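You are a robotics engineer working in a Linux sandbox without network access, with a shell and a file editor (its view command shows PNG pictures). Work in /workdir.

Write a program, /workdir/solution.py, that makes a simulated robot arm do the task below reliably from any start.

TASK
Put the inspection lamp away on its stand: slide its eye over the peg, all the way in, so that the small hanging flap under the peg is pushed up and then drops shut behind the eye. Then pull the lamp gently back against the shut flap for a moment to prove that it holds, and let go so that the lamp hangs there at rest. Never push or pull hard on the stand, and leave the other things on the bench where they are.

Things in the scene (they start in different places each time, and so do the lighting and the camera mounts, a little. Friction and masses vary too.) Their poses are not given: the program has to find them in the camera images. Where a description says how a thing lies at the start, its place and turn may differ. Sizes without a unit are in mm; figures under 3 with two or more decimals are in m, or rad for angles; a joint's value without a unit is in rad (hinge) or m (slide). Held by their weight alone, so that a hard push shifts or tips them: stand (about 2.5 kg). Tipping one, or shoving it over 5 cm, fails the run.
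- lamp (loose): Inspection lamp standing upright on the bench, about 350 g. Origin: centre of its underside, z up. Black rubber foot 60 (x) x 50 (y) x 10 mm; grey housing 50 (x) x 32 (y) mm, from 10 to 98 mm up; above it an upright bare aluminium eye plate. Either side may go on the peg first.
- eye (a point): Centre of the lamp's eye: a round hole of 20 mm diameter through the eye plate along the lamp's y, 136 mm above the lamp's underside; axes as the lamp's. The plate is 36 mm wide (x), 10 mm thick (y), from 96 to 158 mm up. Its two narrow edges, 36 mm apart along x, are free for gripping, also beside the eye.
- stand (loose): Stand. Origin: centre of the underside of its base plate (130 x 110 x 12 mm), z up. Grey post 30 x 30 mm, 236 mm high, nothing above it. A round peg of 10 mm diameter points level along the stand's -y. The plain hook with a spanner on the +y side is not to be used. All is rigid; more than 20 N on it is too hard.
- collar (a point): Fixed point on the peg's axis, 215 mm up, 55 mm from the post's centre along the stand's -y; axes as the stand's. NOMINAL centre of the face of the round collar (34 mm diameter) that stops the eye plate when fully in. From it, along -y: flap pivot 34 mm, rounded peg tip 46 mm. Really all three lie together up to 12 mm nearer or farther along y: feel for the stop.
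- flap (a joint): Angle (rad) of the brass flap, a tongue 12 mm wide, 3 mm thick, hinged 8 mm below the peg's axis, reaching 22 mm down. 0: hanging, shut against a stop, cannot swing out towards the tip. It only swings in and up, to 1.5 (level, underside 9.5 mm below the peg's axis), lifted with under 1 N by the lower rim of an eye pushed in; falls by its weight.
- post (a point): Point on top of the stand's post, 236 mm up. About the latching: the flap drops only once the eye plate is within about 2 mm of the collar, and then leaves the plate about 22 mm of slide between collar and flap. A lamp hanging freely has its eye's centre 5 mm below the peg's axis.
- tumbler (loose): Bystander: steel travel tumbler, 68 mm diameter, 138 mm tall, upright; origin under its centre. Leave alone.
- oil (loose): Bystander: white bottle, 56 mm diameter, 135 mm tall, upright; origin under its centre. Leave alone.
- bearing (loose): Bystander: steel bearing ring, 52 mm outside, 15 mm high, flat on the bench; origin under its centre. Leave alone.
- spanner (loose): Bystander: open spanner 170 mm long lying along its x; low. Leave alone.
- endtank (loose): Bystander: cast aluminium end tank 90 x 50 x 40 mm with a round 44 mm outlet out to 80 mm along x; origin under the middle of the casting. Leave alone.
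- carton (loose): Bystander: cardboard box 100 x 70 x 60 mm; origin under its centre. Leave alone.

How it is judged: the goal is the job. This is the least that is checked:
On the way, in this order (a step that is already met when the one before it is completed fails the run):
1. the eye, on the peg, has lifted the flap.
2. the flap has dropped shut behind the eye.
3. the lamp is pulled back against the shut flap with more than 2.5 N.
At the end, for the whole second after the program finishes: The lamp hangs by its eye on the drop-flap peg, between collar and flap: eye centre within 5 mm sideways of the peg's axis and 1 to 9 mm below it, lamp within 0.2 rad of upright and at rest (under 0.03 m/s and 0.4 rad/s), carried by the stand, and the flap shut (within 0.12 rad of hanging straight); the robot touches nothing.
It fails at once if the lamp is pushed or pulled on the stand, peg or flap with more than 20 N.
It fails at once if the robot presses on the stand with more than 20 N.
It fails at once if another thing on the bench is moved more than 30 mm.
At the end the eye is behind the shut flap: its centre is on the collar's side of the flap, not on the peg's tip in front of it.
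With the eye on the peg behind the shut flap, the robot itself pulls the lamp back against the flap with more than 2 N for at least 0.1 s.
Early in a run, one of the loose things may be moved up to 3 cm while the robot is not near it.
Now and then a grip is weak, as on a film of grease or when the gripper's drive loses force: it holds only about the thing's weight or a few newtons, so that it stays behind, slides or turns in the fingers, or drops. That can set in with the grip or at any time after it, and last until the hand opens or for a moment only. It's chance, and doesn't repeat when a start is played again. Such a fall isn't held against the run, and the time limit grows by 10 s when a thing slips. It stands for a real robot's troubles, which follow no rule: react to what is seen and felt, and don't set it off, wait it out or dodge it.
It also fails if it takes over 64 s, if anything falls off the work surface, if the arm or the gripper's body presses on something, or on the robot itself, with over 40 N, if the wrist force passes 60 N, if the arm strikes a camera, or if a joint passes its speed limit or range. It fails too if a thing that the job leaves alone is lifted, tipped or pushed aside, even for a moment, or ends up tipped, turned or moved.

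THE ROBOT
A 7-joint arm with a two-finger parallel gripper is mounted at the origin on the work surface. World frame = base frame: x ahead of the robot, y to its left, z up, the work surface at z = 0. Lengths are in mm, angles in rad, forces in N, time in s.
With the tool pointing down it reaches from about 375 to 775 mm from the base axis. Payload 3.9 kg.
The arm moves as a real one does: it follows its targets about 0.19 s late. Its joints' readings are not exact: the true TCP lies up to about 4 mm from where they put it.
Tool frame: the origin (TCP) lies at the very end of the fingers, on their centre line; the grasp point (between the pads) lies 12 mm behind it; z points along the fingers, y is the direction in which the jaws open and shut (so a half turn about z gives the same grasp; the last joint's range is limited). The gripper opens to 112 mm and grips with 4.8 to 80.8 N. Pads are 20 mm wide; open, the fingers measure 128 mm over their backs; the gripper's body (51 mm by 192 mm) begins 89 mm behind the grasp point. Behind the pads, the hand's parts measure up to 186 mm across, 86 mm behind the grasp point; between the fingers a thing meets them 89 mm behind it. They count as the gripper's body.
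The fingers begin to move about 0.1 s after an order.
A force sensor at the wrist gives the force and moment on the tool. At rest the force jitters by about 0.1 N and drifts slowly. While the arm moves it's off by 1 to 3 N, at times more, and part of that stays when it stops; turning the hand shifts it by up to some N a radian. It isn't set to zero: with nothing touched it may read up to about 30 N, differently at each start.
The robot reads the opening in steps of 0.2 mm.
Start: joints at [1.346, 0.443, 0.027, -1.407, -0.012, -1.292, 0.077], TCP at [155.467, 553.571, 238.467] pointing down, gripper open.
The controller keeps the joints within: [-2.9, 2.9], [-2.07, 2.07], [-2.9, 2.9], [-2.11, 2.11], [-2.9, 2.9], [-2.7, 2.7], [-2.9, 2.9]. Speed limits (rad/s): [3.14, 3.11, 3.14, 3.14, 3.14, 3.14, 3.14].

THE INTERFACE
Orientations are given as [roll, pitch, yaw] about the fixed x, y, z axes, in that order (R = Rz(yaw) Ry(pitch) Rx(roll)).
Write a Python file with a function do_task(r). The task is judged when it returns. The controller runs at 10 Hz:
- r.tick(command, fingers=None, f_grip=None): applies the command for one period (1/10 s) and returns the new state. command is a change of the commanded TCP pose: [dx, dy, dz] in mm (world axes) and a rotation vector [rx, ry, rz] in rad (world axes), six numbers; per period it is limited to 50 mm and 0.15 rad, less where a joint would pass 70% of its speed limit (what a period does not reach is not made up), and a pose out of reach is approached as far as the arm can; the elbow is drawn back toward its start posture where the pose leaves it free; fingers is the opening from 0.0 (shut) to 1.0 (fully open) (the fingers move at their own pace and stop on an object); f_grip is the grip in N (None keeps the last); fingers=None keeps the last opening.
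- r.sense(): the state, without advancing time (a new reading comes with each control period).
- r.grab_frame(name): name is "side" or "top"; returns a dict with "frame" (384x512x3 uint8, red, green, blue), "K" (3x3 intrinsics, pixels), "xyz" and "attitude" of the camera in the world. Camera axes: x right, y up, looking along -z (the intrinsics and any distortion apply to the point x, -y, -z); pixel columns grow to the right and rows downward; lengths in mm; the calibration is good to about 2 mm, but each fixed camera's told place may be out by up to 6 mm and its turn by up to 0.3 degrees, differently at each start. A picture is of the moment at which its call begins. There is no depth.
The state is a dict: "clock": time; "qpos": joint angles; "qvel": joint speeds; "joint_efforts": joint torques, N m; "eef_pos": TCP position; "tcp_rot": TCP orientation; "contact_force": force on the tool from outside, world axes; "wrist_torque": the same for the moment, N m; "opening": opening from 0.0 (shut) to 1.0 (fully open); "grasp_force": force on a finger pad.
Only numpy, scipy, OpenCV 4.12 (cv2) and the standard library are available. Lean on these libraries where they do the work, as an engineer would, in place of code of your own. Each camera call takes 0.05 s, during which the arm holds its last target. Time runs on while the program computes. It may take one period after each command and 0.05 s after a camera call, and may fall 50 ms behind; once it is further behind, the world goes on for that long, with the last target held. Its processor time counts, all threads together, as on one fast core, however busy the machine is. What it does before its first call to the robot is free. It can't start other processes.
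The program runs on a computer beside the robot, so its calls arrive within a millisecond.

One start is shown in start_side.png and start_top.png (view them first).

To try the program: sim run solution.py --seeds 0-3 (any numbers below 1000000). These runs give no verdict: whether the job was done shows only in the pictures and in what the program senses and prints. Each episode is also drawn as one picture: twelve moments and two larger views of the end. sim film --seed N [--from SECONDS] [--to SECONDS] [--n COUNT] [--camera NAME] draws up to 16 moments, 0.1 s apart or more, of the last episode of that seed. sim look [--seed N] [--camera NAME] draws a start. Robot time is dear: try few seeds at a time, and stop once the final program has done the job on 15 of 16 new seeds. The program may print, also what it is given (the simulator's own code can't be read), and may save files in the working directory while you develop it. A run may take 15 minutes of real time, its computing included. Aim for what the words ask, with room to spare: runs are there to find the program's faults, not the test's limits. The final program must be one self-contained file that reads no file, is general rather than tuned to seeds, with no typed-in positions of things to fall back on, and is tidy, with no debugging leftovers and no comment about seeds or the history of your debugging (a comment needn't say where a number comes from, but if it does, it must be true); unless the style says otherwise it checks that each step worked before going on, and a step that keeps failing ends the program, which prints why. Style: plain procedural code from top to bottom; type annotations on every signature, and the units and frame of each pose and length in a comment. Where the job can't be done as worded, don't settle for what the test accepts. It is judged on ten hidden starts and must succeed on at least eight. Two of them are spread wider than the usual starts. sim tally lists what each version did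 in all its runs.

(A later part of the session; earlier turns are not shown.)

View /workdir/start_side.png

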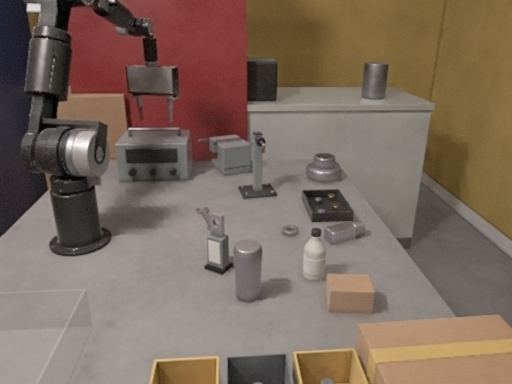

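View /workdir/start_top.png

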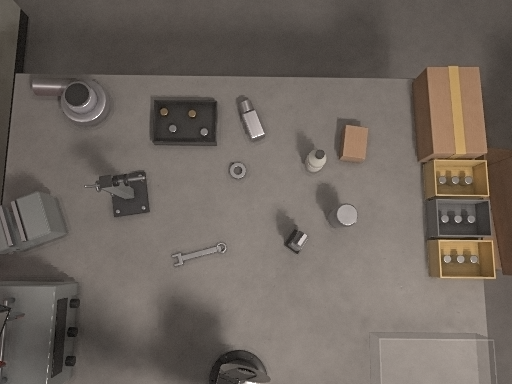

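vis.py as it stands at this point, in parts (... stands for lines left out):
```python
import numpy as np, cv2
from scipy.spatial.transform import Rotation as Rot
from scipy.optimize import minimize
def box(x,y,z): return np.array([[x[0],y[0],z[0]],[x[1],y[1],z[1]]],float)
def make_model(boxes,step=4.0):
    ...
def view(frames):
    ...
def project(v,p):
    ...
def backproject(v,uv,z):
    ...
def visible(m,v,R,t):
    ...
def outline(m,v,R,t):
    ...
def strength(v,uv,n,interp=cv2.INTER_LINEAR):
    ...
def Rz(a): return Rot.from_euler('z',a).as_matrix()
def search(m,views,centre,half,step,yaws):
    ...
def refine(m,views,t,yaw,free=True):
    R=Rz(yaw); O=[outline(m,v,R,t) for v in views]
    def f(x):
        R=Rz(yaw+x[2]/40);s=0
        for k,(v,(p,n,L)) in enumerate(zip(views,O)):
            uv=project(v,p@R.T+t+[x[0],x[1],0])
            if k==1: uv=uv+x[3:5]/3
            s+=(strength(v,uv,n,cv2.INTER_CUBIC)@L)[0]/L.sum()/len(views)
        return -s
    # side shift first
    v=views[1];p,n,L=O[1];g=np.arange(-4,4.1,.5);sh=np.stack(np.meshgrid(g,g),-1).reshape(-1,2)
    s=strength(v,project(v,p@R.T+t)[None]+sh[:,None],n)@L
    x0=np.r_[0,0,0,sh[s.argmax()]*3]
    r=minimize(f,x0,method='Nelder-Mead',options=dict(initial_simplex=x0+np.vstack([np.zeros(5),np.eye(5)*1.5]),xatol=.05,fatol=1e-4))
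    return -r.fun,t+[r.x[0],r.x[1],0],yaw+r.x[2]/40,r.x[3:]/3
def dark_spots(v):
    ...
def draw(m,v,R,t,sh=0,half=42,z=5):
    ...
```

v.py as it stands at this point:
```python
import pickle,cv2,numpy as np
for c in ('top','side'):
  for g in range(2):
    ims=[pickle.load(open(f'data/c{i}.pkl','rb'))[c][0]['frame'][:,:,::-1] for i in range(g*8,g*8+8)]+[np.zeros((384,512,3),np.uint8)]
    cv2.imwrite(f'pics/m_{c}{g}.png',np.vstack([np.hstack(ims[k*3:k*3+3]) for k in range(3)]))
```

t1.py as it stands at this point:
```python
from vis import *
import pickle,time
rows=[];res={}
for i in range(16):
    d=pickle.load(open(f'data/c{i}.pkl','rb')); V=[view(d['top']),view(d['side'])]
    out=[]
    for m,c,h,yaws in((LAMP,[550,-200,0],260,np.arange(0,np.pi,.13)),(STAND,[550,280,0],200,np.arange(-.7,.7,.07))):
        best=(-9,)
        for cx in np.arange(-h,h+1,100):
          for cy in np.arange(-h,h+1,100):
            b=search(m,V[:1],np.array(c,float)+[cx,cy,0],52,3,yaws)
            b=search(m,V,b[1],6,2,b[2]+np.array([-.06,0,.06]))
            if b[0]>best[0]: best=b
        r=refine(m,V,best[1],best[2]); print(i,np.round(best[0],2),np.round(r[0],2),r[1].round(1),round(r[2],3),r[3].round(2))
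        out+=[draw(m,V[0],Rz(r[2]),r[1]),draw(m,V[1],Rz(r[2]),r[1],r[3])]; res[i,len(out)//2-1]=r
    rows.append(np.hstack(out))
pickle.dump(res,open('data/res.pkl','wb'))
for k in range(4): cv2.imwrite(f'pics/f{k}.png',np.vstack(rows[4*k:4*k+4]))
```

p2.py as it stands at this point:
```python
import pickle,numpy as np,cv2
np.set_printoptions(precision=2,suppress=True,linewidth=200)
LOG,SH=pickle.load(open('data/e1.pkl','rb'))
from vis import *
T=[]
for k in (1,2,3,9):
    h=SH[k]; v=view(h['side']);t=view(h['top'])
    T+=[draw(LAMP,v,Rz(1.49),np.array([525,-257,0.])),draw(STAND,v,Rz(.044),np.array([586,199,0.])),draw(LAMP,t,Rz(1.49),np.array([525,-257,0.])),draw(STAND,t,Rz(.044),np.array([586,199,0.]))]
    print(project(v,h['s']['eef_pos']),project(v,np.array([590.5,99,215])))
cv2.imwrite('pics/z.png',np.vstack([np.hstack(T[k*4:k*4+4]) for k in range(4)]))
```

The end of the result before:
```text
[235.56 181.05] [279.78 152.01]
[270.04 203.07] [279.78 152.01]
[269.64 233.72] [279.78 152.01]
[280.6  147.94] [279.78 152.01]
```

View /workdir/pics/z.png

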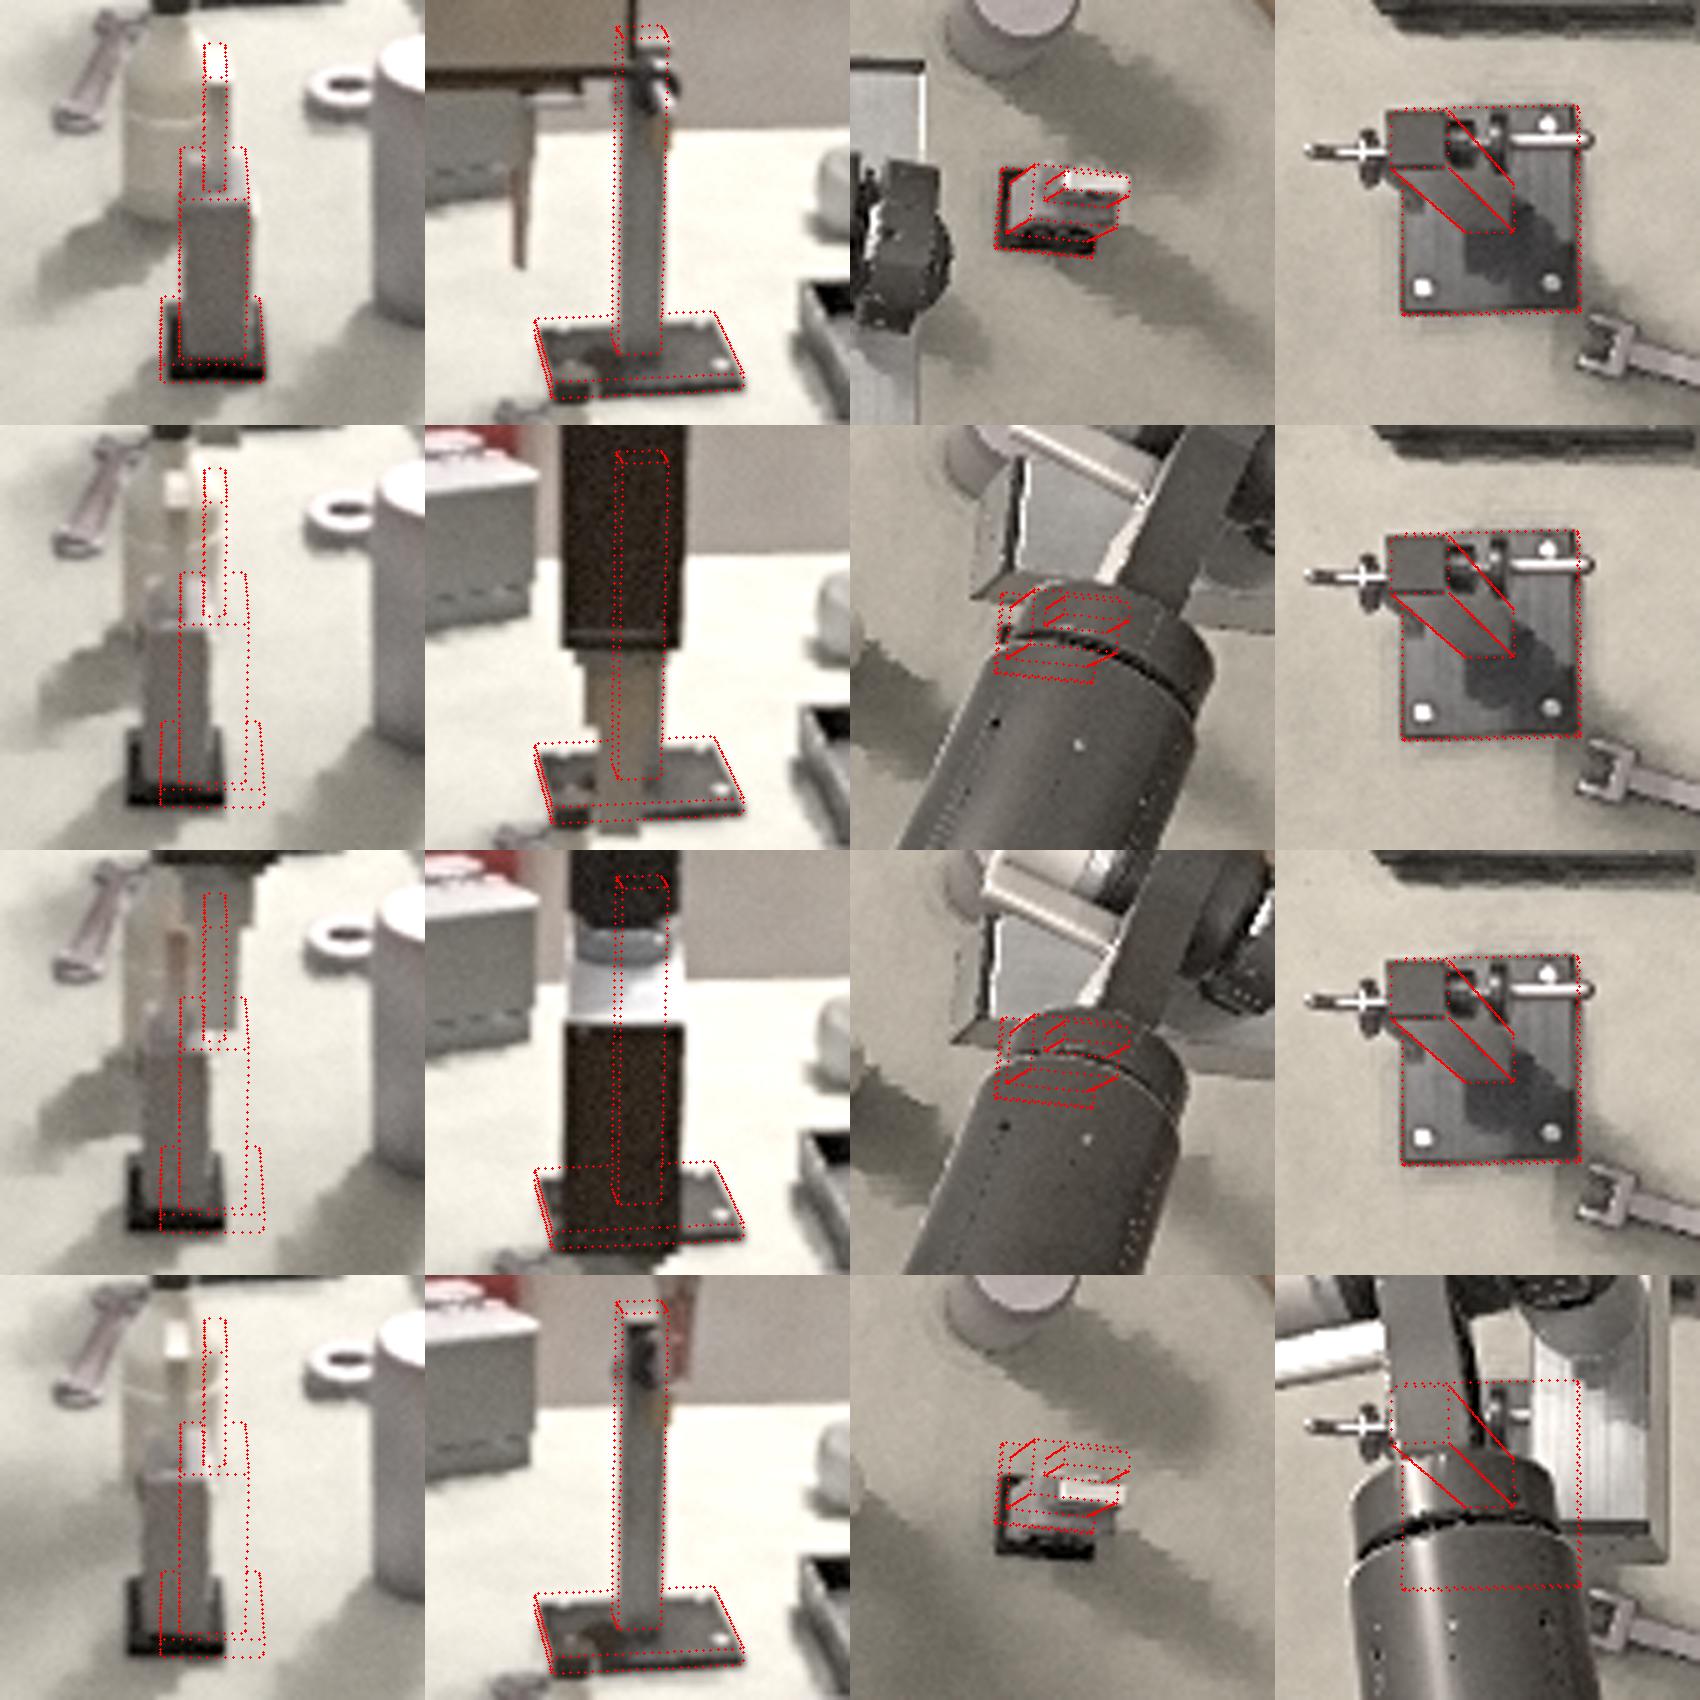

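```bash
cd /workdir; cat > vis2.py <<'E'
import numpy as np, cv2
from scipy.spatial.transform import Rotation as Rot
from scipy.optimize import minimize
from vis import box,make_model,LAMP,STAND,project,backproject,outline,Rz,draw
cv2.setNumThreads(1)
BASE=make_model([box((-65,65),(-55,55),(11.9,12))],3)
def view(frames,sig=0.6,c0=0.04):
    f=frames[0]
    im=np.mean([g['frame'] for g in frames],0,dtype=np.float32)
    g=cv2.GaussianBlur(im,(0,0),sig); lvl=cv2.GaussianBlur(im.mean(2),(0,0),2.5)+20
    gx=cv2.Scharr(g,cv2.CV_32F,1,0)/32;gy=cv2.Scharr(g,cv2.CV_32F,0,1)/32
    xx=(gx*gx).mean(2);yy=(gy*gy).mean(2);xy=(gx*gy).mean(2)
    m=np.sqrt(xx+yy)+1e-3
    fld=np.dstack([xx-yy,2*xy])/(m*(m+c0*2*lvl))[...,None]
    return dict(im=im,f=fld,K=f['K'].copy(),c=np.array(f['xyz'],float),R=Rot.from_euler('xyz',f['attitude']).as_matrix()*[1,-1,-1])
def weights(n,L): return np.c_[n[:,0]**2-n[:,1]**2,2*n[:,0]*n[:,1]]*(L/L.sum())[:,None]
def sample(v,uv,w): return float((cv2.remap(v['f'],uv[None].astype(np.float32),None,cv2.INTER_CUBIC)[0]*w).sum())
def smap(m,v,R,t,rad):
    p,n,L=outline(m,v,R,t); uv=project(v,p@R.T+t); w=weights(n,L)
    q=np.round(uv).astype(int); lo=q.min(0); sz=q.max(0)-lo+1
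    T=np.zeros((sz[1],sz[0],2),np.float32); np.add.at(T,(q[:,1]-lo[1],q[:,0]-lo[0]),w)
    roi=cv2.warpAffine(v['f'],np.float32([[1,0,rad-lo[0]],[0,1,rad-lo[1]]]),tuple(sz+2*rad),flags=cv2.INTER_NEAREST)
    return cv2.matchTemplate(roi,T,cv2.TM_CCORR)
def match(m,v,R,t,rad):
    _,s,_,at=cv2.minMaxLoc(smap(m,v,R,t,rad)); return s,np.array(at,float)-rad
def nm(f,steps):
    n=len(steps);r=minimize(lambda x:-f(x*steps),np.zeros(n),method='Nelder-Mead',options=dict(initial_simplex=np.vstack([np.zeros(n),np.eye(n)]),xatol=.04,fatol=1))
    return -r.fun,r.x*steps
def shift(m,v,R,t,rad):
    s,d=match(m,v,R,t,rad);p,n,L=outline(m,v,R,t); uv=project(v,p@R.T+t)+d; w=weights(n,L)
    s,e=nm(lambda x:sample(v,uv+x,w),np.array([.5,.5])); return s,d+e
def slide(v,t,d):
    c=t+[0,0,40]; return backproject(v,project(v,c)+d,c[2])-[0,0,40]
def polish(m,V,t,yaw):
    R=Rz(yaw);O=[]
    for v in V:
        p,n,L=outline(m,v,R,t);O.append((v,p,weights(n,L),match(m,v,R,t,5)[1]))
    s,x=nm(lambda x:np.mean([sample(v,project(v,p@Rz(yaw+x[4]).T+t)+d+x[2*k:2*k+2],w) for k,(v,p,w,d) in enumerate(O)]),np.array([.5,.5,.5,.5,.03]))
    d=O[0][3]+x[:2]; t2=slide(V[0],t,d)
    return s,t2,yaw+x[4],shift(m,V[1],Rz(yaw+x[4]),t2,5)[1]
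def local(m,V,t,yaws,rad):
    C=[]
    for y in yaws:
        s,d=match(m,V[0],Rz(y),t,rad); t2=slide(V[0],t,d)
        C.append((s,t2,y))
    C.sort(key=lambda c:-c[0])
    return [((s+match(m,V[1],Rz(y),t2,5)[0])/2,t2,y) for s,t2,y in C[:4]]
def find_stand(V):
    C=[];t=np.array([550.,0,0])
    for y in np.arange(-1.5,1.6,.08):
        s,d=match(BASE,V[0],Rz(y),t,160); C.append((s,slide(V[0],t,d),y))
    C.sort(key=lambda c:-c[0]); D=[]
    for s,t,y in C[:8]: D+=local(STAND,V,t,[y],6)
    D.sort(key=lambda c:-c[0]);print('  stand',[(round(c[0],2),c[1][:2].round().tolist()) for c in D[:8]])
    return polish(STAND,V,*D[0][1:])
def spots(v):
    g=v['im'].mean(2); bg=cv2.morphologyEx(cv2.GaussianBlur(g,(0,0),1.5),cv2.MORPH_CLOSE,np.ones((15,15)))
    n,lab,st,cen=cv2.connectedComponentsWithStats((g<0.42*bg).astype(np.uint8))
    out=[]
    for k in range(1,n):
        t=backproject(v,cen[k],0)
        if 8<=st[k,4]<400 and 250<np.hypot(*t[:2])<850 and t[0]>200 and abs(t[1])<560 and all(np.linalg.norm(t-o)>25 for o in out): out.append(t)
    return out
def find_lamp(V):
    S=spots(V[0]);D=[max(local(LAMP,V,t,np.arange(0,np.pi,np.pi/16),12),key=lambda c:c[0]) for t in S]
    D.sort(key=lambda c:-c[0]);print('  lamp',len(S),[(round(c[0],2),c[1][:2].round().tolist()) for c in D[:4]])
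    return polish(LAMP,V,*D[0][1:])
E
cat > t2.py <<'E'
from vis2 import *
import pickle,time
res={};strips=[]
for i in range(16):
    d=pickle.load(open(f'data/c{i}.pkl','rb'));t0=time.process_time(); V=[view(d['top'][:2]),view(d['side'][:2])];t1=time.process_time()
    a=find_lamp(V);t2=time.process_time();b=find_stand(V);t3=time.process_time()
    print(i,'%.2f %.2f %.2f'%(t1-t0,t2-t1,t3-t2),*[(round(r[0],2),r[1][:2].round(1).tolist(),round(r[2],3),r[3].round(1).tolist()) for r in (a,b)])
    res[i]=(a,b)
    X,Y=np.meshgrid(np.arange(-30,30,.25),np.arange(20,-130,-.25),indexing='ij')
    uv=project(V[0],np.dstack([X,Y,X*0+215])@Rz(b[2]).T+b[1]).astype(np.float32)
    im=np.clip(cv2.remap(V[0]['im'],uv,None,cv2.INTER_CUBIC)[:,:,::-1]*1.4,0,255).astype(np.uint8).copy()
    for y in range(0,130,10): cv2.line(im,((20+y)*4,0),((20+y)*4,20 if y%50==0 else 10),(0,0,255))
    strips.append(im)
pickle.dump(res,open('data/res.pkl','wb'))
strips+=[im*0]*2
cv2.imwrite('pics/z.png',np.vstack([np.hstack(strips[k*3:k*3+3]) for k in range(6)]))
E
export OMP_NUM_THREADS=1 OPENBLAS_NUM_THREADS=1; python3 t2.py | sed 's/np.float64//g'
```

View /workdir/pics/z.png

```text
  lamp 7 [(0.35, [536.0, -115.0]), (0.19, [520.0, 195.0]), (0.18, [504.0, 178.0]), (0.17, [253.0, 540.0])]
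  stand [(0.37, [530.0, 200.0]), (0.36, [527.0, 197.0]), (0.15, [794.0, 230.0]), (0.13, [797.0, 230.0]), (0.12, [781.0, 217.0]), (0.12, [794.0, 230.0]), (0.11, [791.0, 218.0]), (0.07, [778.0, 214.0])]
0 0.08 0.74 2.72 ((0.36), [535.3, -114.6], (0.568), [-1.9, 0.8]) ((0.4), [529.8, 198.3], (-0.34), [-1.6, 0.2])
  lamp 8 [(0.42, [558.0, -29.0]), (0.19, [607.0, 383.0]), (0.15, [254.0, 535.0]), (0.14, [747.0, 269.0])]
  stand [(0.42, [588.0, 360.0]), (0.36, [588.0, 360.0]), (0.15, [783.0, 237.0]), (0.14, [773.0, 225.0]), (0.13, [783.0, 237.0]), (0.12, [783.0, 237.0]), (0.11, [780.0, 228.0]), (0.1, [763.0, 225.0])]
1 0.05 0.83 2.75 ((0.44), [559.7, -28.5], (1.745), [2.4, 2.6]) ((0.45), [589.3, 361.7], (0.296), [2.7, 1.6])
  lamp 11 [(0.39, [682.0, -117.0]), (0.17, [618.0, 171.0]), (0.17, [252.0, 525.0]), (0.17, [441.0, -230.0])]
  stand [(0.38, [582.0, 210.0]), (0.33, [579.0, 209.0]), (0.32, [582.0, 210.0]), (0.16, [781.0, 135.0]), (0.14, [784.0, 136.0]), (0.13, [771.0, 145.0]), (0.13, [771.0, 145.0]), (0.12, [781.0, 135.0])]
2 0.05 1.12 2.74 ((0.45), [679.6, -116.4], (1.682), [0.8, 0.2]) ((0.41), [581.2, 210.3], (-0.295), [0.0, -0.5])
  lamp 14 [(0.37, [527.0, -256.0]), (0.22, [259.0, 497.0]), (0.18, [597.0, 169.0]), (0.16, [625.0, 218.0])]
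  stand [(0.44, [586.0, 200.0]), (0.15, [775.0, 212.0]), (0.12, [753.0, 195.0]), (0.11, [763.0, 202.0]), (0.11, [864.0, 513.0]), (0.1, [769.0, 205.0]), (0.1, [766.0, 202.0]), (0.1, [776.0, 209.0])]
3 0.05 1.41 2.72 ((0.43), [525.0, -256.7], (1.501), [0.7, 0.5]) ((0.49), [585.7, 199.8], (0.052), [0.5, 1.2])
  lamp 15 [(0.4, [406.0, -344.0]), (0.26, [509.0, 294.0]), (0.23, [583.0, 263.0]), (0.23, [581.0, 330.0])]
  stand [(0.43, [560.0, 310.0]), (0.43, [557.0, 304.0]), (0.38, [560.0, 310.0]), (0.13, [779.0, 229.0]), (0.1, [773.0, 213.0]), (0.08, [776.0, 217.0]), (0.08, [780.0, 201.0]), (0.08, [783.0, 220.0])]
4 0.05 1.49 2.71 ((0.43), [403.9, -343.4], (0.925), [-0.7, -0.2]) ((0.46), [556.9, 304.4], (-0.268), [-0.1, -0.6])
  lamp 12 [(0.39, [585.0, -300.0]), (0.21, [439.0, 331.0]), (0.2, [516.0, 346.0]), (0.2, [257.0, 501.0])]
  stand [(0.39, [483.0, 355.0]), (0.39, [480.0, 352.0]), (0.15, [788.0, 226.0]), (0.12, [788.0, 226.0]), (0.11, [788.0, 226.0]), (0.1, [762.0, 213.0]), (0.1, [778.0, 214.0]), (0.09, [765.0, 213.0])]
5 0.05 1.22 2.75 ((0.46), [583.2, -299.9], (2.08), [0.3, -0.7]) ((0.41), [482.6, 356.1], (-0.197), [-1.5, -0.9])
  lamp 12 [(0.39, [466.0, -212.0]), (0.21, [568.0, 450.0]), (0.2, [236.0, 532.0]), (0.18, [574.0, 373.0])]
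  stand [(0.47, [561.0, 367.0]), (0.11, [783.0, 225.0]), (0.11, [771.0, 212.0]), (0.11, [783.0, 225.0]), (0.1, [770.0, 215.0]), (0.09, [767.0, 209.0]), (0.08, [780.0, 225.0]), (0.08, [767.0, 212.0])]
6 0.05 1.21 2.72 ((0.44), [465.5, -213.2], (1.319), [-1.3, -1.0]) ((0.51), [561.2, 366.8], (-0.183), [-1.4, -0.9])
  lamp 4 [(0.39, [602.0, -99.0]), (0.18, [254.0, 499.0]), (0.16, [737.0, 105.0]), (0.1, [608.0, 49.0])]
  stand [(0.42, [446.0, 165.0]), (0.37, [446.0, 165.0]), (0.14, [779.0, 137.0]), (0.12, [857.0, 501.0]), (0.09, [784.0, 227.0]), (0.09, [775.0, 214.0]), (0.07, [771.0, 214.0]), (0.06, [771.0, 208.0])]
7 0.06 0.43 2.72 ((0.41), [602.5, -99.0], (0.74), [1.2, -2.0]) ((0.43), [444.7, 165.3], (-0.085), [1.9, -1.1])
  lamp 12 [(0.4, [665.0, -75.0]), (0.18, [519.0, 305.0]), (0.17, [516.0, 297.0]), (0.17, [249.0, 531.0])]
  stand [(0.42, [503.0, 286.0]), (0.35, [503.0, 286.0]), (0.26, [491.0, 291.0]), (0.26, [491.0, 291.0]), (0.16, [786.0, 136.0]), (0.15, [790.0, 136.0]), (0.12, [793.0, 146.0]), (0.08, [778.0, 210.0])]
8 0.07 1.19 2.72 ((0.42), [663.3, -75.7], (0.55), [-0.1, 0.5]) ((0.46), [504.9, 286.4], (0.197), [-0.2, 1.0])
  lamp 10 [(0.36, [471.0, -0.0]), (0.19, [241.0, 590.0]), (0.17, [261.0, 549.0]), (0.17, [564.0, 136.0])]
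  stand [(0.42, [547.0, 119.0]), (0.38, [547.0, 119.0]), (0.35, [547.0, 119.0]), (0.12, [794.0, 230.0]), (0.11, [771.0, 217.0]), (0.1, [794.0, 230.0]), (0.09, [771.0, 217.0]), (0.08, [778.0, 217.0])]
9 0.05 1.03 2.72 ((0.4), [473.1, -3.7], (1.287), [-4.2, 0.2]) ((0.45), [548.2, 119.9], (0.194), [-4.1, -0.3])
  lamp 6 [(0.35, [554.0, -307.0]), (0.2, [634.0, 260.0]), (0.17, [605.0, 223.0]), (0.14, [249.0, 496.0])]
  stand [(0.37, [588.0, 200.0]), (0.12, [789.0, 228.0]), (0.12, [853.0, 512.0]), (0.1, [777.0, 215.0]), (0.1, [789.0, 228.0]), (0.08, [786.0, 228.0]), (0.07, [774.0, 215.0]), (0.06, [770.0, 215.0])]
10 0.05 0.66 2.80 ((0.39), [552.6, -306.6], (0.898), [-0.2, -2.0]) ((0.42), [587.4, 201.3], (-0.255), [-1.3, -2.4])
  lamp 8 [(0.36, [394.0, -177.0]), (0.2, [594.0, -263.0]), (0.19, [734.0, 105.0]), (0.18, [594.0, -263.0])]
  stand [(0.38, [497.0, 340.0]), (0.37, [497.0, 340.0]), (0.14, [768.0, 138.0]), (0.11, [779.0, 230.0]), (0.09, [769.0, 217.0]), (0.09, [778.0, 223.0]), (0.05, [779.0, 245.0]), (0.05, [769.0, 220.0])]
11 0.07 0.84 2.72 ((0.38), [395.6, -178.7], (2.381), [2.9, -1.5]) ((0.41), [497.2, 341.0], (-0.322), [1.6, -1.1])
  lamp 11 [(0.37, [439.0, -383.0]), (0.18, [631.0, 361.0]), (0.18, [736.0, 108.0]), (0.17, [630.0, 347.0])]
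  stand [(0.45, [625.0, 340.0]), (0.42, [625.0, 340.0]), (0.41, [625.0, 340.0]), (0.27, [615.0, 343.0]), (0.17, [774.0, 141.0]), (0.16, [790.0, 141.0]), (0.14, [774.0, 150.0]), (0.09, [777.0, 215.0])]
12 0.05 1.14 2.78 ((0.41), [439.9, -384.4], (1.994), [-2.5, -0.0]) ((0.49), [625.8, 341.4], (-0.228), [-3.2, -0.0])
  lamp 7 [(0.35, [559.0, -81.0]), (0.34, [559.0, -80.0]), (0.27, [545.0, 256.0]), (0.19, [611.0, 310.0])]
  stand [(0.42, [596.0, 285.0]), (0.42, [596.0, 285.0]), (0.36, [593.0, 282.0]), (0.1, [779.0, 232.0]), (0.08, [779.0, 229.0]), (0.08, [776.0, 220.0]), (0.07, [779.0, 210.0]), (0.05, [785.0, 220.0])]
13 0.06 0.74 2.77 ((0.39), [558.4, -80.6], (1.842), [-2.1, -0.4]) ((0.45), [596.7, 285.0], (-0.175), [-3.0, 0.1])
  lamp 14 [(0.4, [394.0, -344.0]), (0.38, [391.0, -347.0]), (0.17, [720.0, 115.0]), (0.17, [721.0, 112.0])]
  stand [(0.36, [470.0, 172.0]), (0.3, [470.0, 169.0]), (0.29, [470.0, 172.0]), (0.14, [758.0, 147.0]), (0.13, [758.0, 150.0]), (0.11, [771.0, 154.0]), (0.1, [770.0, 157.0]), (0.07, [769.0, 216.0])]
14 0.05 1.46 2.77 ((0.45), [393.7, -344.1], (0.84), [-0.6, 3.5]) ((0.38), [470.7, 171.8], (0.256), [0.0, 1.6])
  lamp 4 [(0.19, [596.0, 246.0]), (0.16, [734.0, 108.0]), (0.12, [602.0, 31.0]), (0.07, [743.0, 23.0])]
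  stand [(0.39, [596.0, 238.0]), (0.37, [602.0, 241.0]), (0.31, [602.0, 241.0]), (0.15, [773.0, 142.0]), (0.12, [783.0, 142.0]), (0.11, [773.0, 142.0]), (0.11, [786.0, 152.0]), (0.08, [772.0, 217.0])]
15 0.05 0.44 2.79 ((0.2), [597.8, 248.6], (1.433), [1.2, -0.1]) ((0.42), [600.5, 238.7], (-0.309), [-0.4, 0.3])
```

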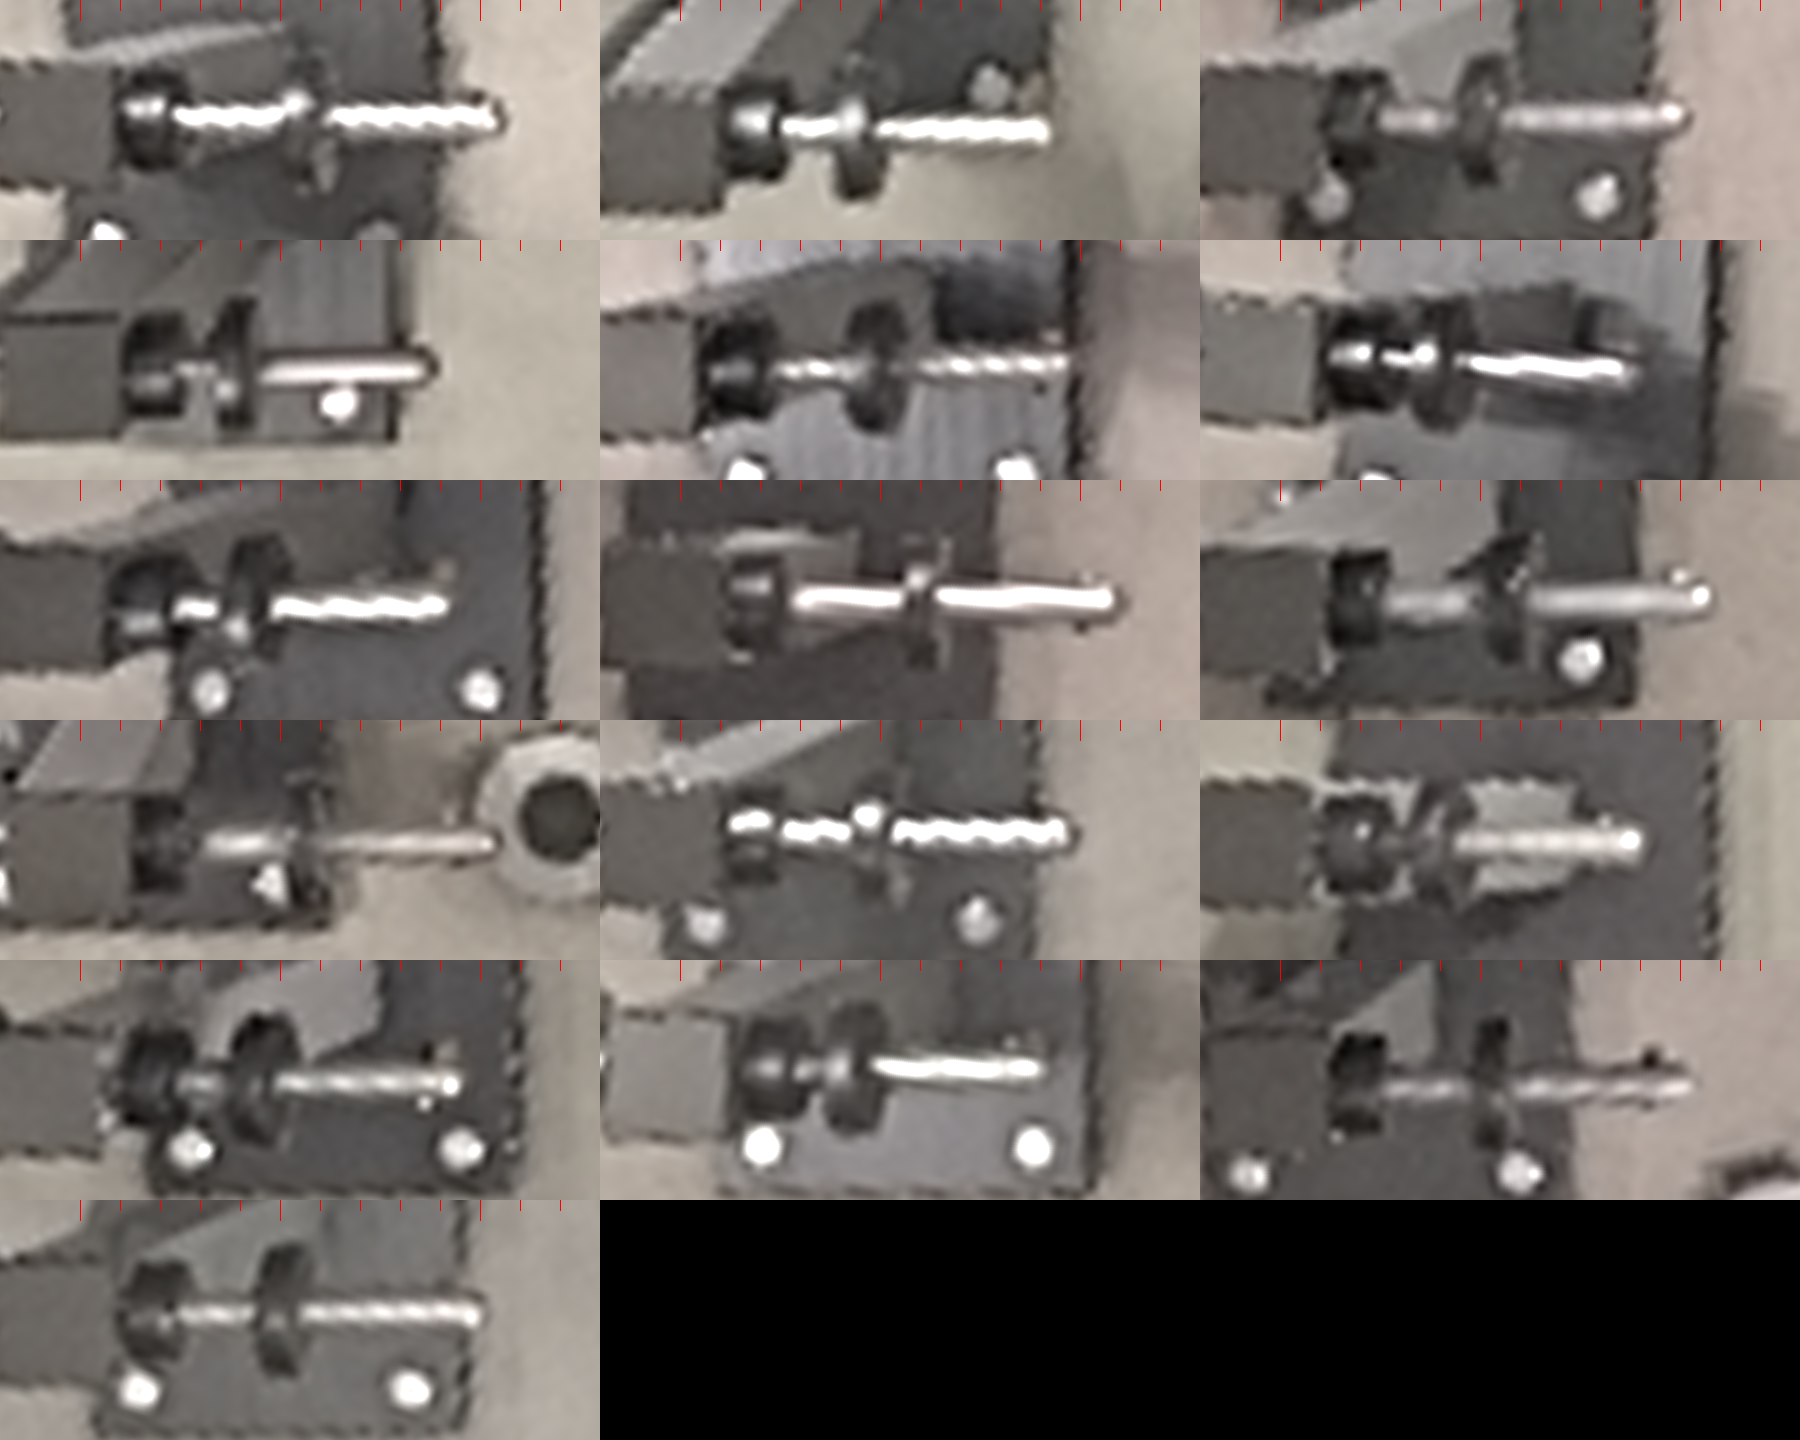

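```bash
cd /workdir; cat > t3.py <<'E'
from vis2 import *
import pickle,time
np.set_printoptions(precision=3,suppress=True,linewidth=200)
res=pickle.load(open('data/res.pkl','rb'))
res[15]=((0,np.array([467.9,-172.5,0]),.678),res[15][1])
for i in range(16):
    d=pickle.load(open(f'data/c{i}.pkl','rb'))
    v=view(d['top'][:2]);g=v['im'].mean(2); bg=cv2.morphologyEx(cv2.GaussianBlur(g,(0,0),1.5),cv2.MORPH_CLOSE,np.ones((15,15)))
    u=project(v,res[i][0][1]).round().astype(int); rr=np.sort((g/bg)[u[1]-14:u[1]+15,u[0]-14:u[0]+15].ravel())
    out=[]
    for m,k in((STAND,1),(LAMP,0)):
      for sig,c0 in((.6,.04),(.8,.15),(1.1,.15)):
        for c in('top','side'):
            v=view(d[c][:2],sig,c0); t=res[i][k][1];y=res[i][k][2]; best=(-9,)
            for dy in(-.05,0,.05):
                p,n,L=outline(m,v,Rz(y+dy),t);w=weights(n,L);dd=match(m,v,Rz(y+dy),t,5)[1]
                s,x=nm(lambda x:sample(v,project(v,p@Rz(y+dy+x[2]).T+t)+dd+x[:2],w),np.array([.5,.5,.02]))
                if s>best[0]: best=(s,y+dy+x[2])
            out.append(best[1])
    print(i,rr[[0,10,30]].round(2),np.array(out[:6]),np.array(out[6:]))
E
export OMP_NUM_THREADS=1 OPENBLAS_NUM_THREADS=1; python3 t3.py
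cat > t4.py <<'E'
from vis2 import *
import pickle
LOG,SH=pickle.load(open('data/e1.pkl','rb'))
T=[]
for k in (1,6,7,9):
    h=SH[k]; R=Rot.from_euler('xyz',h['s']['tcp_rot']).as_matrix(); t=h['s']['eef_pos']
    for c in('top','side'):
        v=view(h[c])
        if c=='top': A,B=np.meshgrid(np.arange(-50,50,.25),np.arange(-110,110,.25),indexing='ij'); P=np.dstack([A,B,A*0-203])
        else: A,B=np.meshgrid(np.arange(-220,10,.25),np.arange(-110,110,.25),indexing='ij'); P=np.dstack([A*0-25.5,B,A])
        im=np.clip(cv2.remap(v['im'],project(v,P@R.T+t).astype(np.float32),None,cv2.INTER_CUBIC)[:,:,::-1]*1.4,0,255).astype(np.uint8).copy()
        T.append(im)
        if c=='side':
            G=cv2.remap(v['im'].mean(2),project(v,P@R.T+t).astype(np.float32),None,cv2.INTER_CUBIC)
            for nme,pr,ax in(('z',G[:,80:200].mean(1),A[:,0]),('y',G[120:400].mean(0),B[0])):
                e=np.abs(np.gradient(pr)); print(k,c,nme,[(ax[j].item(),round(float(np.gradient(pr)[j]),1)) for j in range(1,len(e)-1) if e[j]>1.2 and e[j]==e[max(0,j-6):j+7].max()])
        else:
            G=cv2.remap(v['im'].mean(2),project(v,P@R.T+t).astype(np.float32),None,cv2.INTER_CUBIC)
            for nme,pr,ax in(('x',G[:,100:140].mean(1)/2+G[:,740:780].mean(1)/2,A[:,0]),('y',G[160:260].mean(0),B[0])):
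                e=np.abs(np.gradient(pr)); print(k,c,nme,[(ax[j].item(),round(float(np.gradient(pr)[j]),1)) for j in range(1,len(e)-1) if e[j]>1.2 and e[j]==e[max(0,j-6):j+7].max()])
cv2.imwrite('pics/z.png',np.hstack([np.vstack(T[:2]),np.vstack(T[4:6])]))
E
python3 t4.py
```

View /workdir/pics/z.png

```text
0 [0.05 0.15 0.27] [-0.34  -0.349 -0.338 -0.353 -0.339 -0.278] [0.568 0.532 0.572 0.532 0.576 0.532]
1 [0.03 0.12 0.2 ] [0.302 0.3   0.331 0.311 0.276 0.3  ] [1.761 1.728 1.761 1.724 1.76  1.732]
2 [0.07 0.17 0.23] [-0.296 -0.287 -0.297 -0.27  -0.298 -0.275] [1.671 1.669 1.676 1.664 1.692 1.674]
3 [0.06 0.13 0.2 ] [ 0.056  0.021  0.053  0.019  0.046 -0.009] [1.498 1.482 1.51  1.476 1.518 1.472]
4 [0.12 0.2  0.25] [-0.33  -0.253 -0.277 -0.249 -0.275 -0.246] [0.883 0.986 0.887 0.996 0.897 0.986]
5 [0.05 0.14 0.25] [-0.214 -0.138 -0.215 -0.143 -0.228 -0.147] [2.094 2.051 2.097 2.022 2.098 2.014]
6 [0.   0.12 0.23] [-0.185 -0.172 -0.186 -0.157 -0.189 -0.169] [1.337 1.304 1.338 1.305 1.344 1.295]
7 [0.29 0.33 0.36] [-0.088 -0.073 -0.088 -0.063 -0.085 -0.059] [0.73  0.736 0.729 0.741 0.725 0.808]
8 [0.03 0.09 0.16] [0.194 0.21  0.194 0.203 0.192 0.2  ] [0.532 0.59  0.535 0.59  0.541 0.61 ]
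9 [0.07 0.21 0.28] [0.198 0.163 0.2   0.164 0.201 0.154] [1.266 1.319 1.265 1.315 1.277 1.318]
10 [0.16 0.22 0.27] [-0.268 -0.223 -0.261 -0.213 -0.258 -0.201] [0.827 0.943 0.838 0.953 0.842 0.945]
11 [0.03 0.2  0.25] [-0.33  -0.299 -0.33  -0.3   -0.326 -0.292] [2.411 2.294 2.412 2.281 2.419 2.294]
12 [0.   0.05 0.12] [-0.235 -0.211 -0.232 -0.214 -0.233 -0.216] [2.029 1.994 2.022 1.971 2.026 1.966]
13 [0.25 0.29 0.33] [-0.172 -0.17  -0.179 -0.169 -0.178 -0.165] [1.877 1.825 1.877 1.783 1.877 1.774]
14 [0.01 0.09 0.15] [0.255 0.279 0.257 0.279 0.255 0.19 ] [0.827 0.872 0.823 0.848 0.821 0.853]
15 [0.36 0.39 0.42] [-0.318 -0.308 -0.332 -0.308 -0.337 -0.289] [0.678 0.695 0.677 0.662 0.668 0.658]
1 top x [(-32.75, 6.2), (-30.0, -6.9), (10.75, -2.3), (12.75, -2.3), (22.25, -2.6), (41.5, 2.2), (44.25, -2.0)]
1 top y [(-96.5, -6.5), (-89.75, 6.1), (-81.0, 1.3), (-78.75, 1.3), (-18.75, -3.1), (9.0, 1.7), (48.0, 1.6), (56.5, 4.7), (91.5, -9.0), (97.5, 6.9)]
1 side z [(-213.75, 4.4), (-203.5, -3.8), (-109.25, -3.3), (-107.0, -3.2), (-102.25, 1.6), (-73.25, 6.1), (-57.5, -2.2), (-20.0, 1.4)]
1 side y [(-98.0, -3.3), (-95.0, -2.0), (-89.25, 3.9), (91.5, -4.4), (95.75, 5.5)]
6 top x [(-33.25, -6.3), (-31.0, 10.7), (1.5, -8.9), (27.0, -3.7), (32.5, 1.4), (35.0, -2.3), (37.25, 2.2), (41.5, 3.1)]
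6 top y [(-104.25, 2.0), (-100.0, -3.1), (-87.25, 2.3), (-69.25, 3.7), (-67.25, 4.0), (-30.0, -1.8), (-25.5, -1.5), (-15.5, -1.2), (6.75, -4.0), (10.5, 2.5), (14.75, -1.4), (21.5, -1.4), (29.75, 1.5), (37.5, 1.4), (62.75, 3.8), (94.25, -13.5), (100.0, 9.1)]
6 side z [(-207.75, 4.3), (-200.75, -7.5), (-108.5, -2.7), (-106.0, -3.2), (-98.0, 2.6), (-92.5, 7.0), (-86.5, 1.4), (-81.25, -3.5), (-64.75, -3.7)]
6 side y [(-99.0, -2.1), (-96.5, -2.3), (-93.25, -1.7), (-88.5, 3.6), (92.5, -3.3), (97.25, 7.1)]
7 top x [(-31.5, 1.6), (-28.5, -1.8), (0.75, -6.1), (5.5, -3.4), (15.75, 1.3), (19.5, -2.1), (22.75, 1.2), (33.0, -1.3), (40.5, -1.4)]
7 top y [(-107.5, -1.7), (-94.25, -1.8), (-87.75, 5.3), (-59.75, 2.3), (-24.5, -1.4), (-17.5, -1.2), (2.0, -3.9), (5.75, 2.3), (8.25, -2.2), (10.75, 1.4), (13.25, -1.5), (54.25, -1.5), (58.5, 3.5), (82.75, 6.0), (93.0, -13.6), (100.5, -2.1)]
7 side z [(-211.25, 6.4), (-202.75, -4.4), (-107.25, -3.3), (-100.25, 5.7), (-25.0, 3.3)]
7 side y [(-101.25, 1.5), (-93.75, -3.4), (-88.5, 4.3), (92.25, -2.8), (97.25, 6.0)]
9 top x [(-37.5, -3.3), (-35.25, 3.3), (-30.5, 9.3), (-26.0, 1.8), (-12.25, -1.5), (-9.5, 1.7), (-2.25, 1.4), (0.0, -1.8), (6.25, 1.3), (11.75, -8.2), (29.75, 2.7), (47.25, -1.3)]
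9 top y [(-93.5, -3.7), (-87.5, 7.8), (-32.5, -2.0), (-28.25, -1.3), (-16.25, -2.4), (4.25, -4.0), (7.75, 3.4), (10.5, -2.1), (14.25, 1.5), (16.75, -1.2), (35.75, 2.1), (38.5, -1.8), (55.0, 1.9), (57.25, 2.9), (59.75, 5.2), (81.75, 1.2), (86.5, 1.6), (93.25, -11.7), (101.25, -5.1), (106.5, 1.4), (109.0, 4.4)]
9 side z [(-210.0, 7.5), (-202.0, -5.6), (-113.25, 2.1), (-105.75, -3.9), (-100.75, 5.3)]
9 side y [(-98.5, -1.3), (-95.75, -1.8), (-87.75, 3.2), (91.75, -2.9), (97.0, 8.1)]
```

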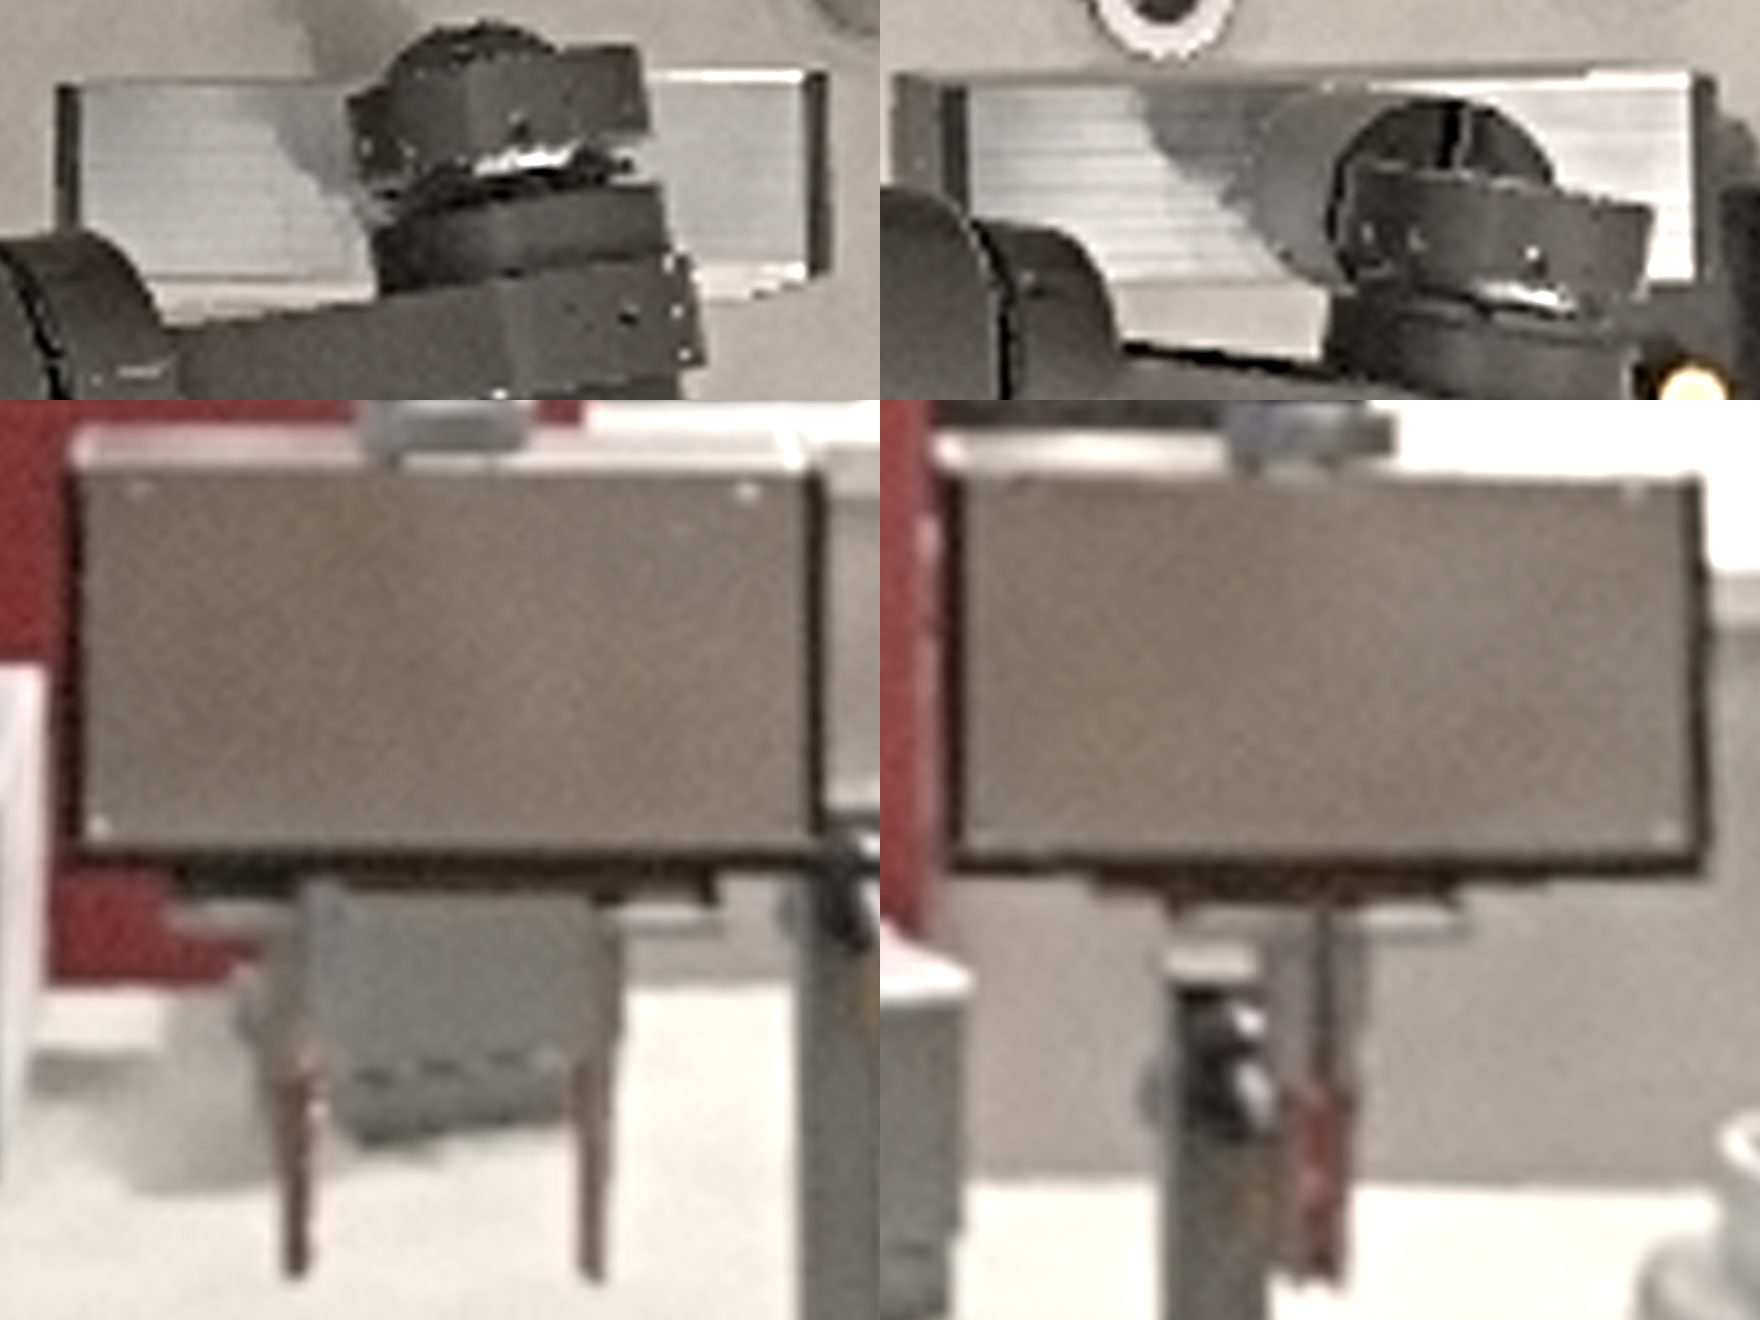

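```bash
cd /workdir; cat > t5.py <<'E'
from vis2 import *
import vis
import pickle,time
np.set_printoptions(precision=3,suppress=True,linewidth=200)
res=pickle.load(open('data/res.pkl','rb'))
res[15]=((0,np.array([467.9,-172.5,0]),.678),res[15][1])
def grads(v,sig):
    g=cv2.GaussianBlur(v['im'].mean(2),(0,0),sig); lvl=cv2.GaussianBlur(g,(0,0),4)+20
    return np.dstack([cv2.Scharr(g,cv2.CV_32F,1,0),cv2.Scharr(g,cv2.CV_32F,0,1)])/32/lvl[...,None]
def ids(m):
    key=np.c_[m['pts']*(1-m['dirs']),m['dirs']]; return np.unique(key,axis=0,return_inverse=True)[1].ravel()
E=[];B=[]
for i in range(16):
    d=pickle.load(open(f'data/c{i}.pkl','rb')); V=[view(d[c][:2]) for c in('top','side')]
    v=V[0];g=v['im'].mean(2);dog=cv2.GaussianBlur(g,(0,0),1.2)-cv2.GaussianBlur(g,(0,0),2.2)
    t=res[i][1][1];y=res[i][1][2];P=np.array([[a*50,b*40,15] for a in(-1,1) for b in(-1,1)]);Q=[];K=[]
    for k,p in enumerate(P):
        u=project(v,Rz(y)@p+t); s,x=nm(lambda x:float(cv2.remap(dog,np.float32([[u+x]]),None,cv2.INTER_CUBIC)[0,0]),np.array([.7,.7]))
        q=(backproject(v,u+x,15)-t)@Rz(y)
        if s>6 and np.linalg.norm(q-p)<6: Q.append(q[:2]);K.append(k)
    Q=np.array(Q);A=P[K,:2]; a=(A-A.mean(0))@[1,1j];b=(Q-Q.mean(0))@[1,1j]; yb=y+np.angle((b*a.conj()).sum())
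    out=[]
    for m,k in((STAND,1),(LAMP,0)):
      ID=ids(m)
      for sig,c0 in((.7,.1),(1.,.3)):
        r=[]
        for v in V:
            G=grads(v,sig); t=res[i][k][1];y=res[i][k][2]; best=(-9,)
            for dy in(-.06,0,.06):
                p,n,L=outline(m,v,Rz(y+dy),t);e=ID[vis.visible(m,v,Rz(y+dy),t)];dd=match(m,v,Rz(y+dy),t,5)[1];W=np.bincount(e,L)+1e-6
                def f(x):
                    a=(cv2.remap(G,(project(v,p@Rz(y+dy+x[2]).T+t)+dd+x[:2])[None].astype(np.float32),None,cv2.INTER_CUBIC)[0]*n).sum(1)
                    a=np.abs(np.bincount(e,a*L))/W
                    return (a/(a+c0))@W/W.sum()
                s,x=nm(f,np.array([.5,.5,.02]))
                if s>best[0]: best=(s,y+dy+x[2])
            out.append(best[1])
    print(i,len(K),round(yb,3),np.abs(Q).mean(0),np.array(out[:4])-yb,np.array(out[4:]));E.append(np.array(out[:4])-yb)
print(np.std(E,0))
E
export OMP_NUM_THREADS=1 OPENBLAS_NUM_THREADS=1; python3 t5.py
```

```text
0 4 -0.341 [50.237 40.008] [0.001 0.035 0.005 0.02 ] [0.585 0.528 0.567 0.516]
1 4 0.326 [48.175 39.906] [ 0.003 -0.011 -0.048 -0.013] [1.794 1.727 1.786 1.733]
2 4 -0.297 [49.632 39.716] [0.    0.144 0.004 0.103] [1.67  1.662 1.681 1.664]
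3 3 0.06 [49.41  39.351] [-0.005 -0.062 -0.011 -0.06 ] [1.49  1.461 1.498 1.46 ]
4 1 -0.268 [52.528 35.654] [-0.015  0.051 -0.015  0.041] [0.903 1.041 0.906 1.018]
5 4 -0.157 [49.989 40.116] [0.006 0.076 0.022 0.059] [2.105 2.058 2.099 2.038]
6 4 -0.189 [49.828 39.88 ] [0.006 0.03  0.004 0.044] [1.364 1.314 1.353 1.302]
7 4 -0.082 [49.828 39.847] [-0.008  0.046 -0.007  0.013] [0.735 0.732 0.726 0.739]
8 4 0.191 [50.251 39.181] [0.014 0.057 0.008 0.057] [0.525 0.632 0.529 0.62 ]
9 4 0.201 [49.946 40.254] [ 0.002 -0.155  0.004 -0.127] [1.277 1.326 1.277 1.316]
10 4 -0.252 [50.104 39.907] [-0.007  0.051 -0.002  0.061] [0.867 0.968 0.854 0.963]
11 4 -0.328 [50.012 39.797] [-0.005 -0.007 -0.003 -0.015] [2.423 2.28  2.409 2.261]
12 4 -0.23 [50.026 39.88 ] [-0.     0.012  0.004  0.011] [1.932 1.918 1.984 1.942]
13 4 -0.168 [50.03  40.303] [-0.001  0.019  0.005  0.012] [1.872 1.816 1.863 1.784]
14 4 0.251 [50.134 39.902] [ 0.01   0.077  0.008 -0.112] [0.855 0.885 0.852 0.87 ]
15 4 -0.319 [49.954 40.153] [-0.003  0.031 -0.006  0.021] [0.691 0.684 0.698 0.665]
[0.007 0.064 0.015 0.06 ]
```

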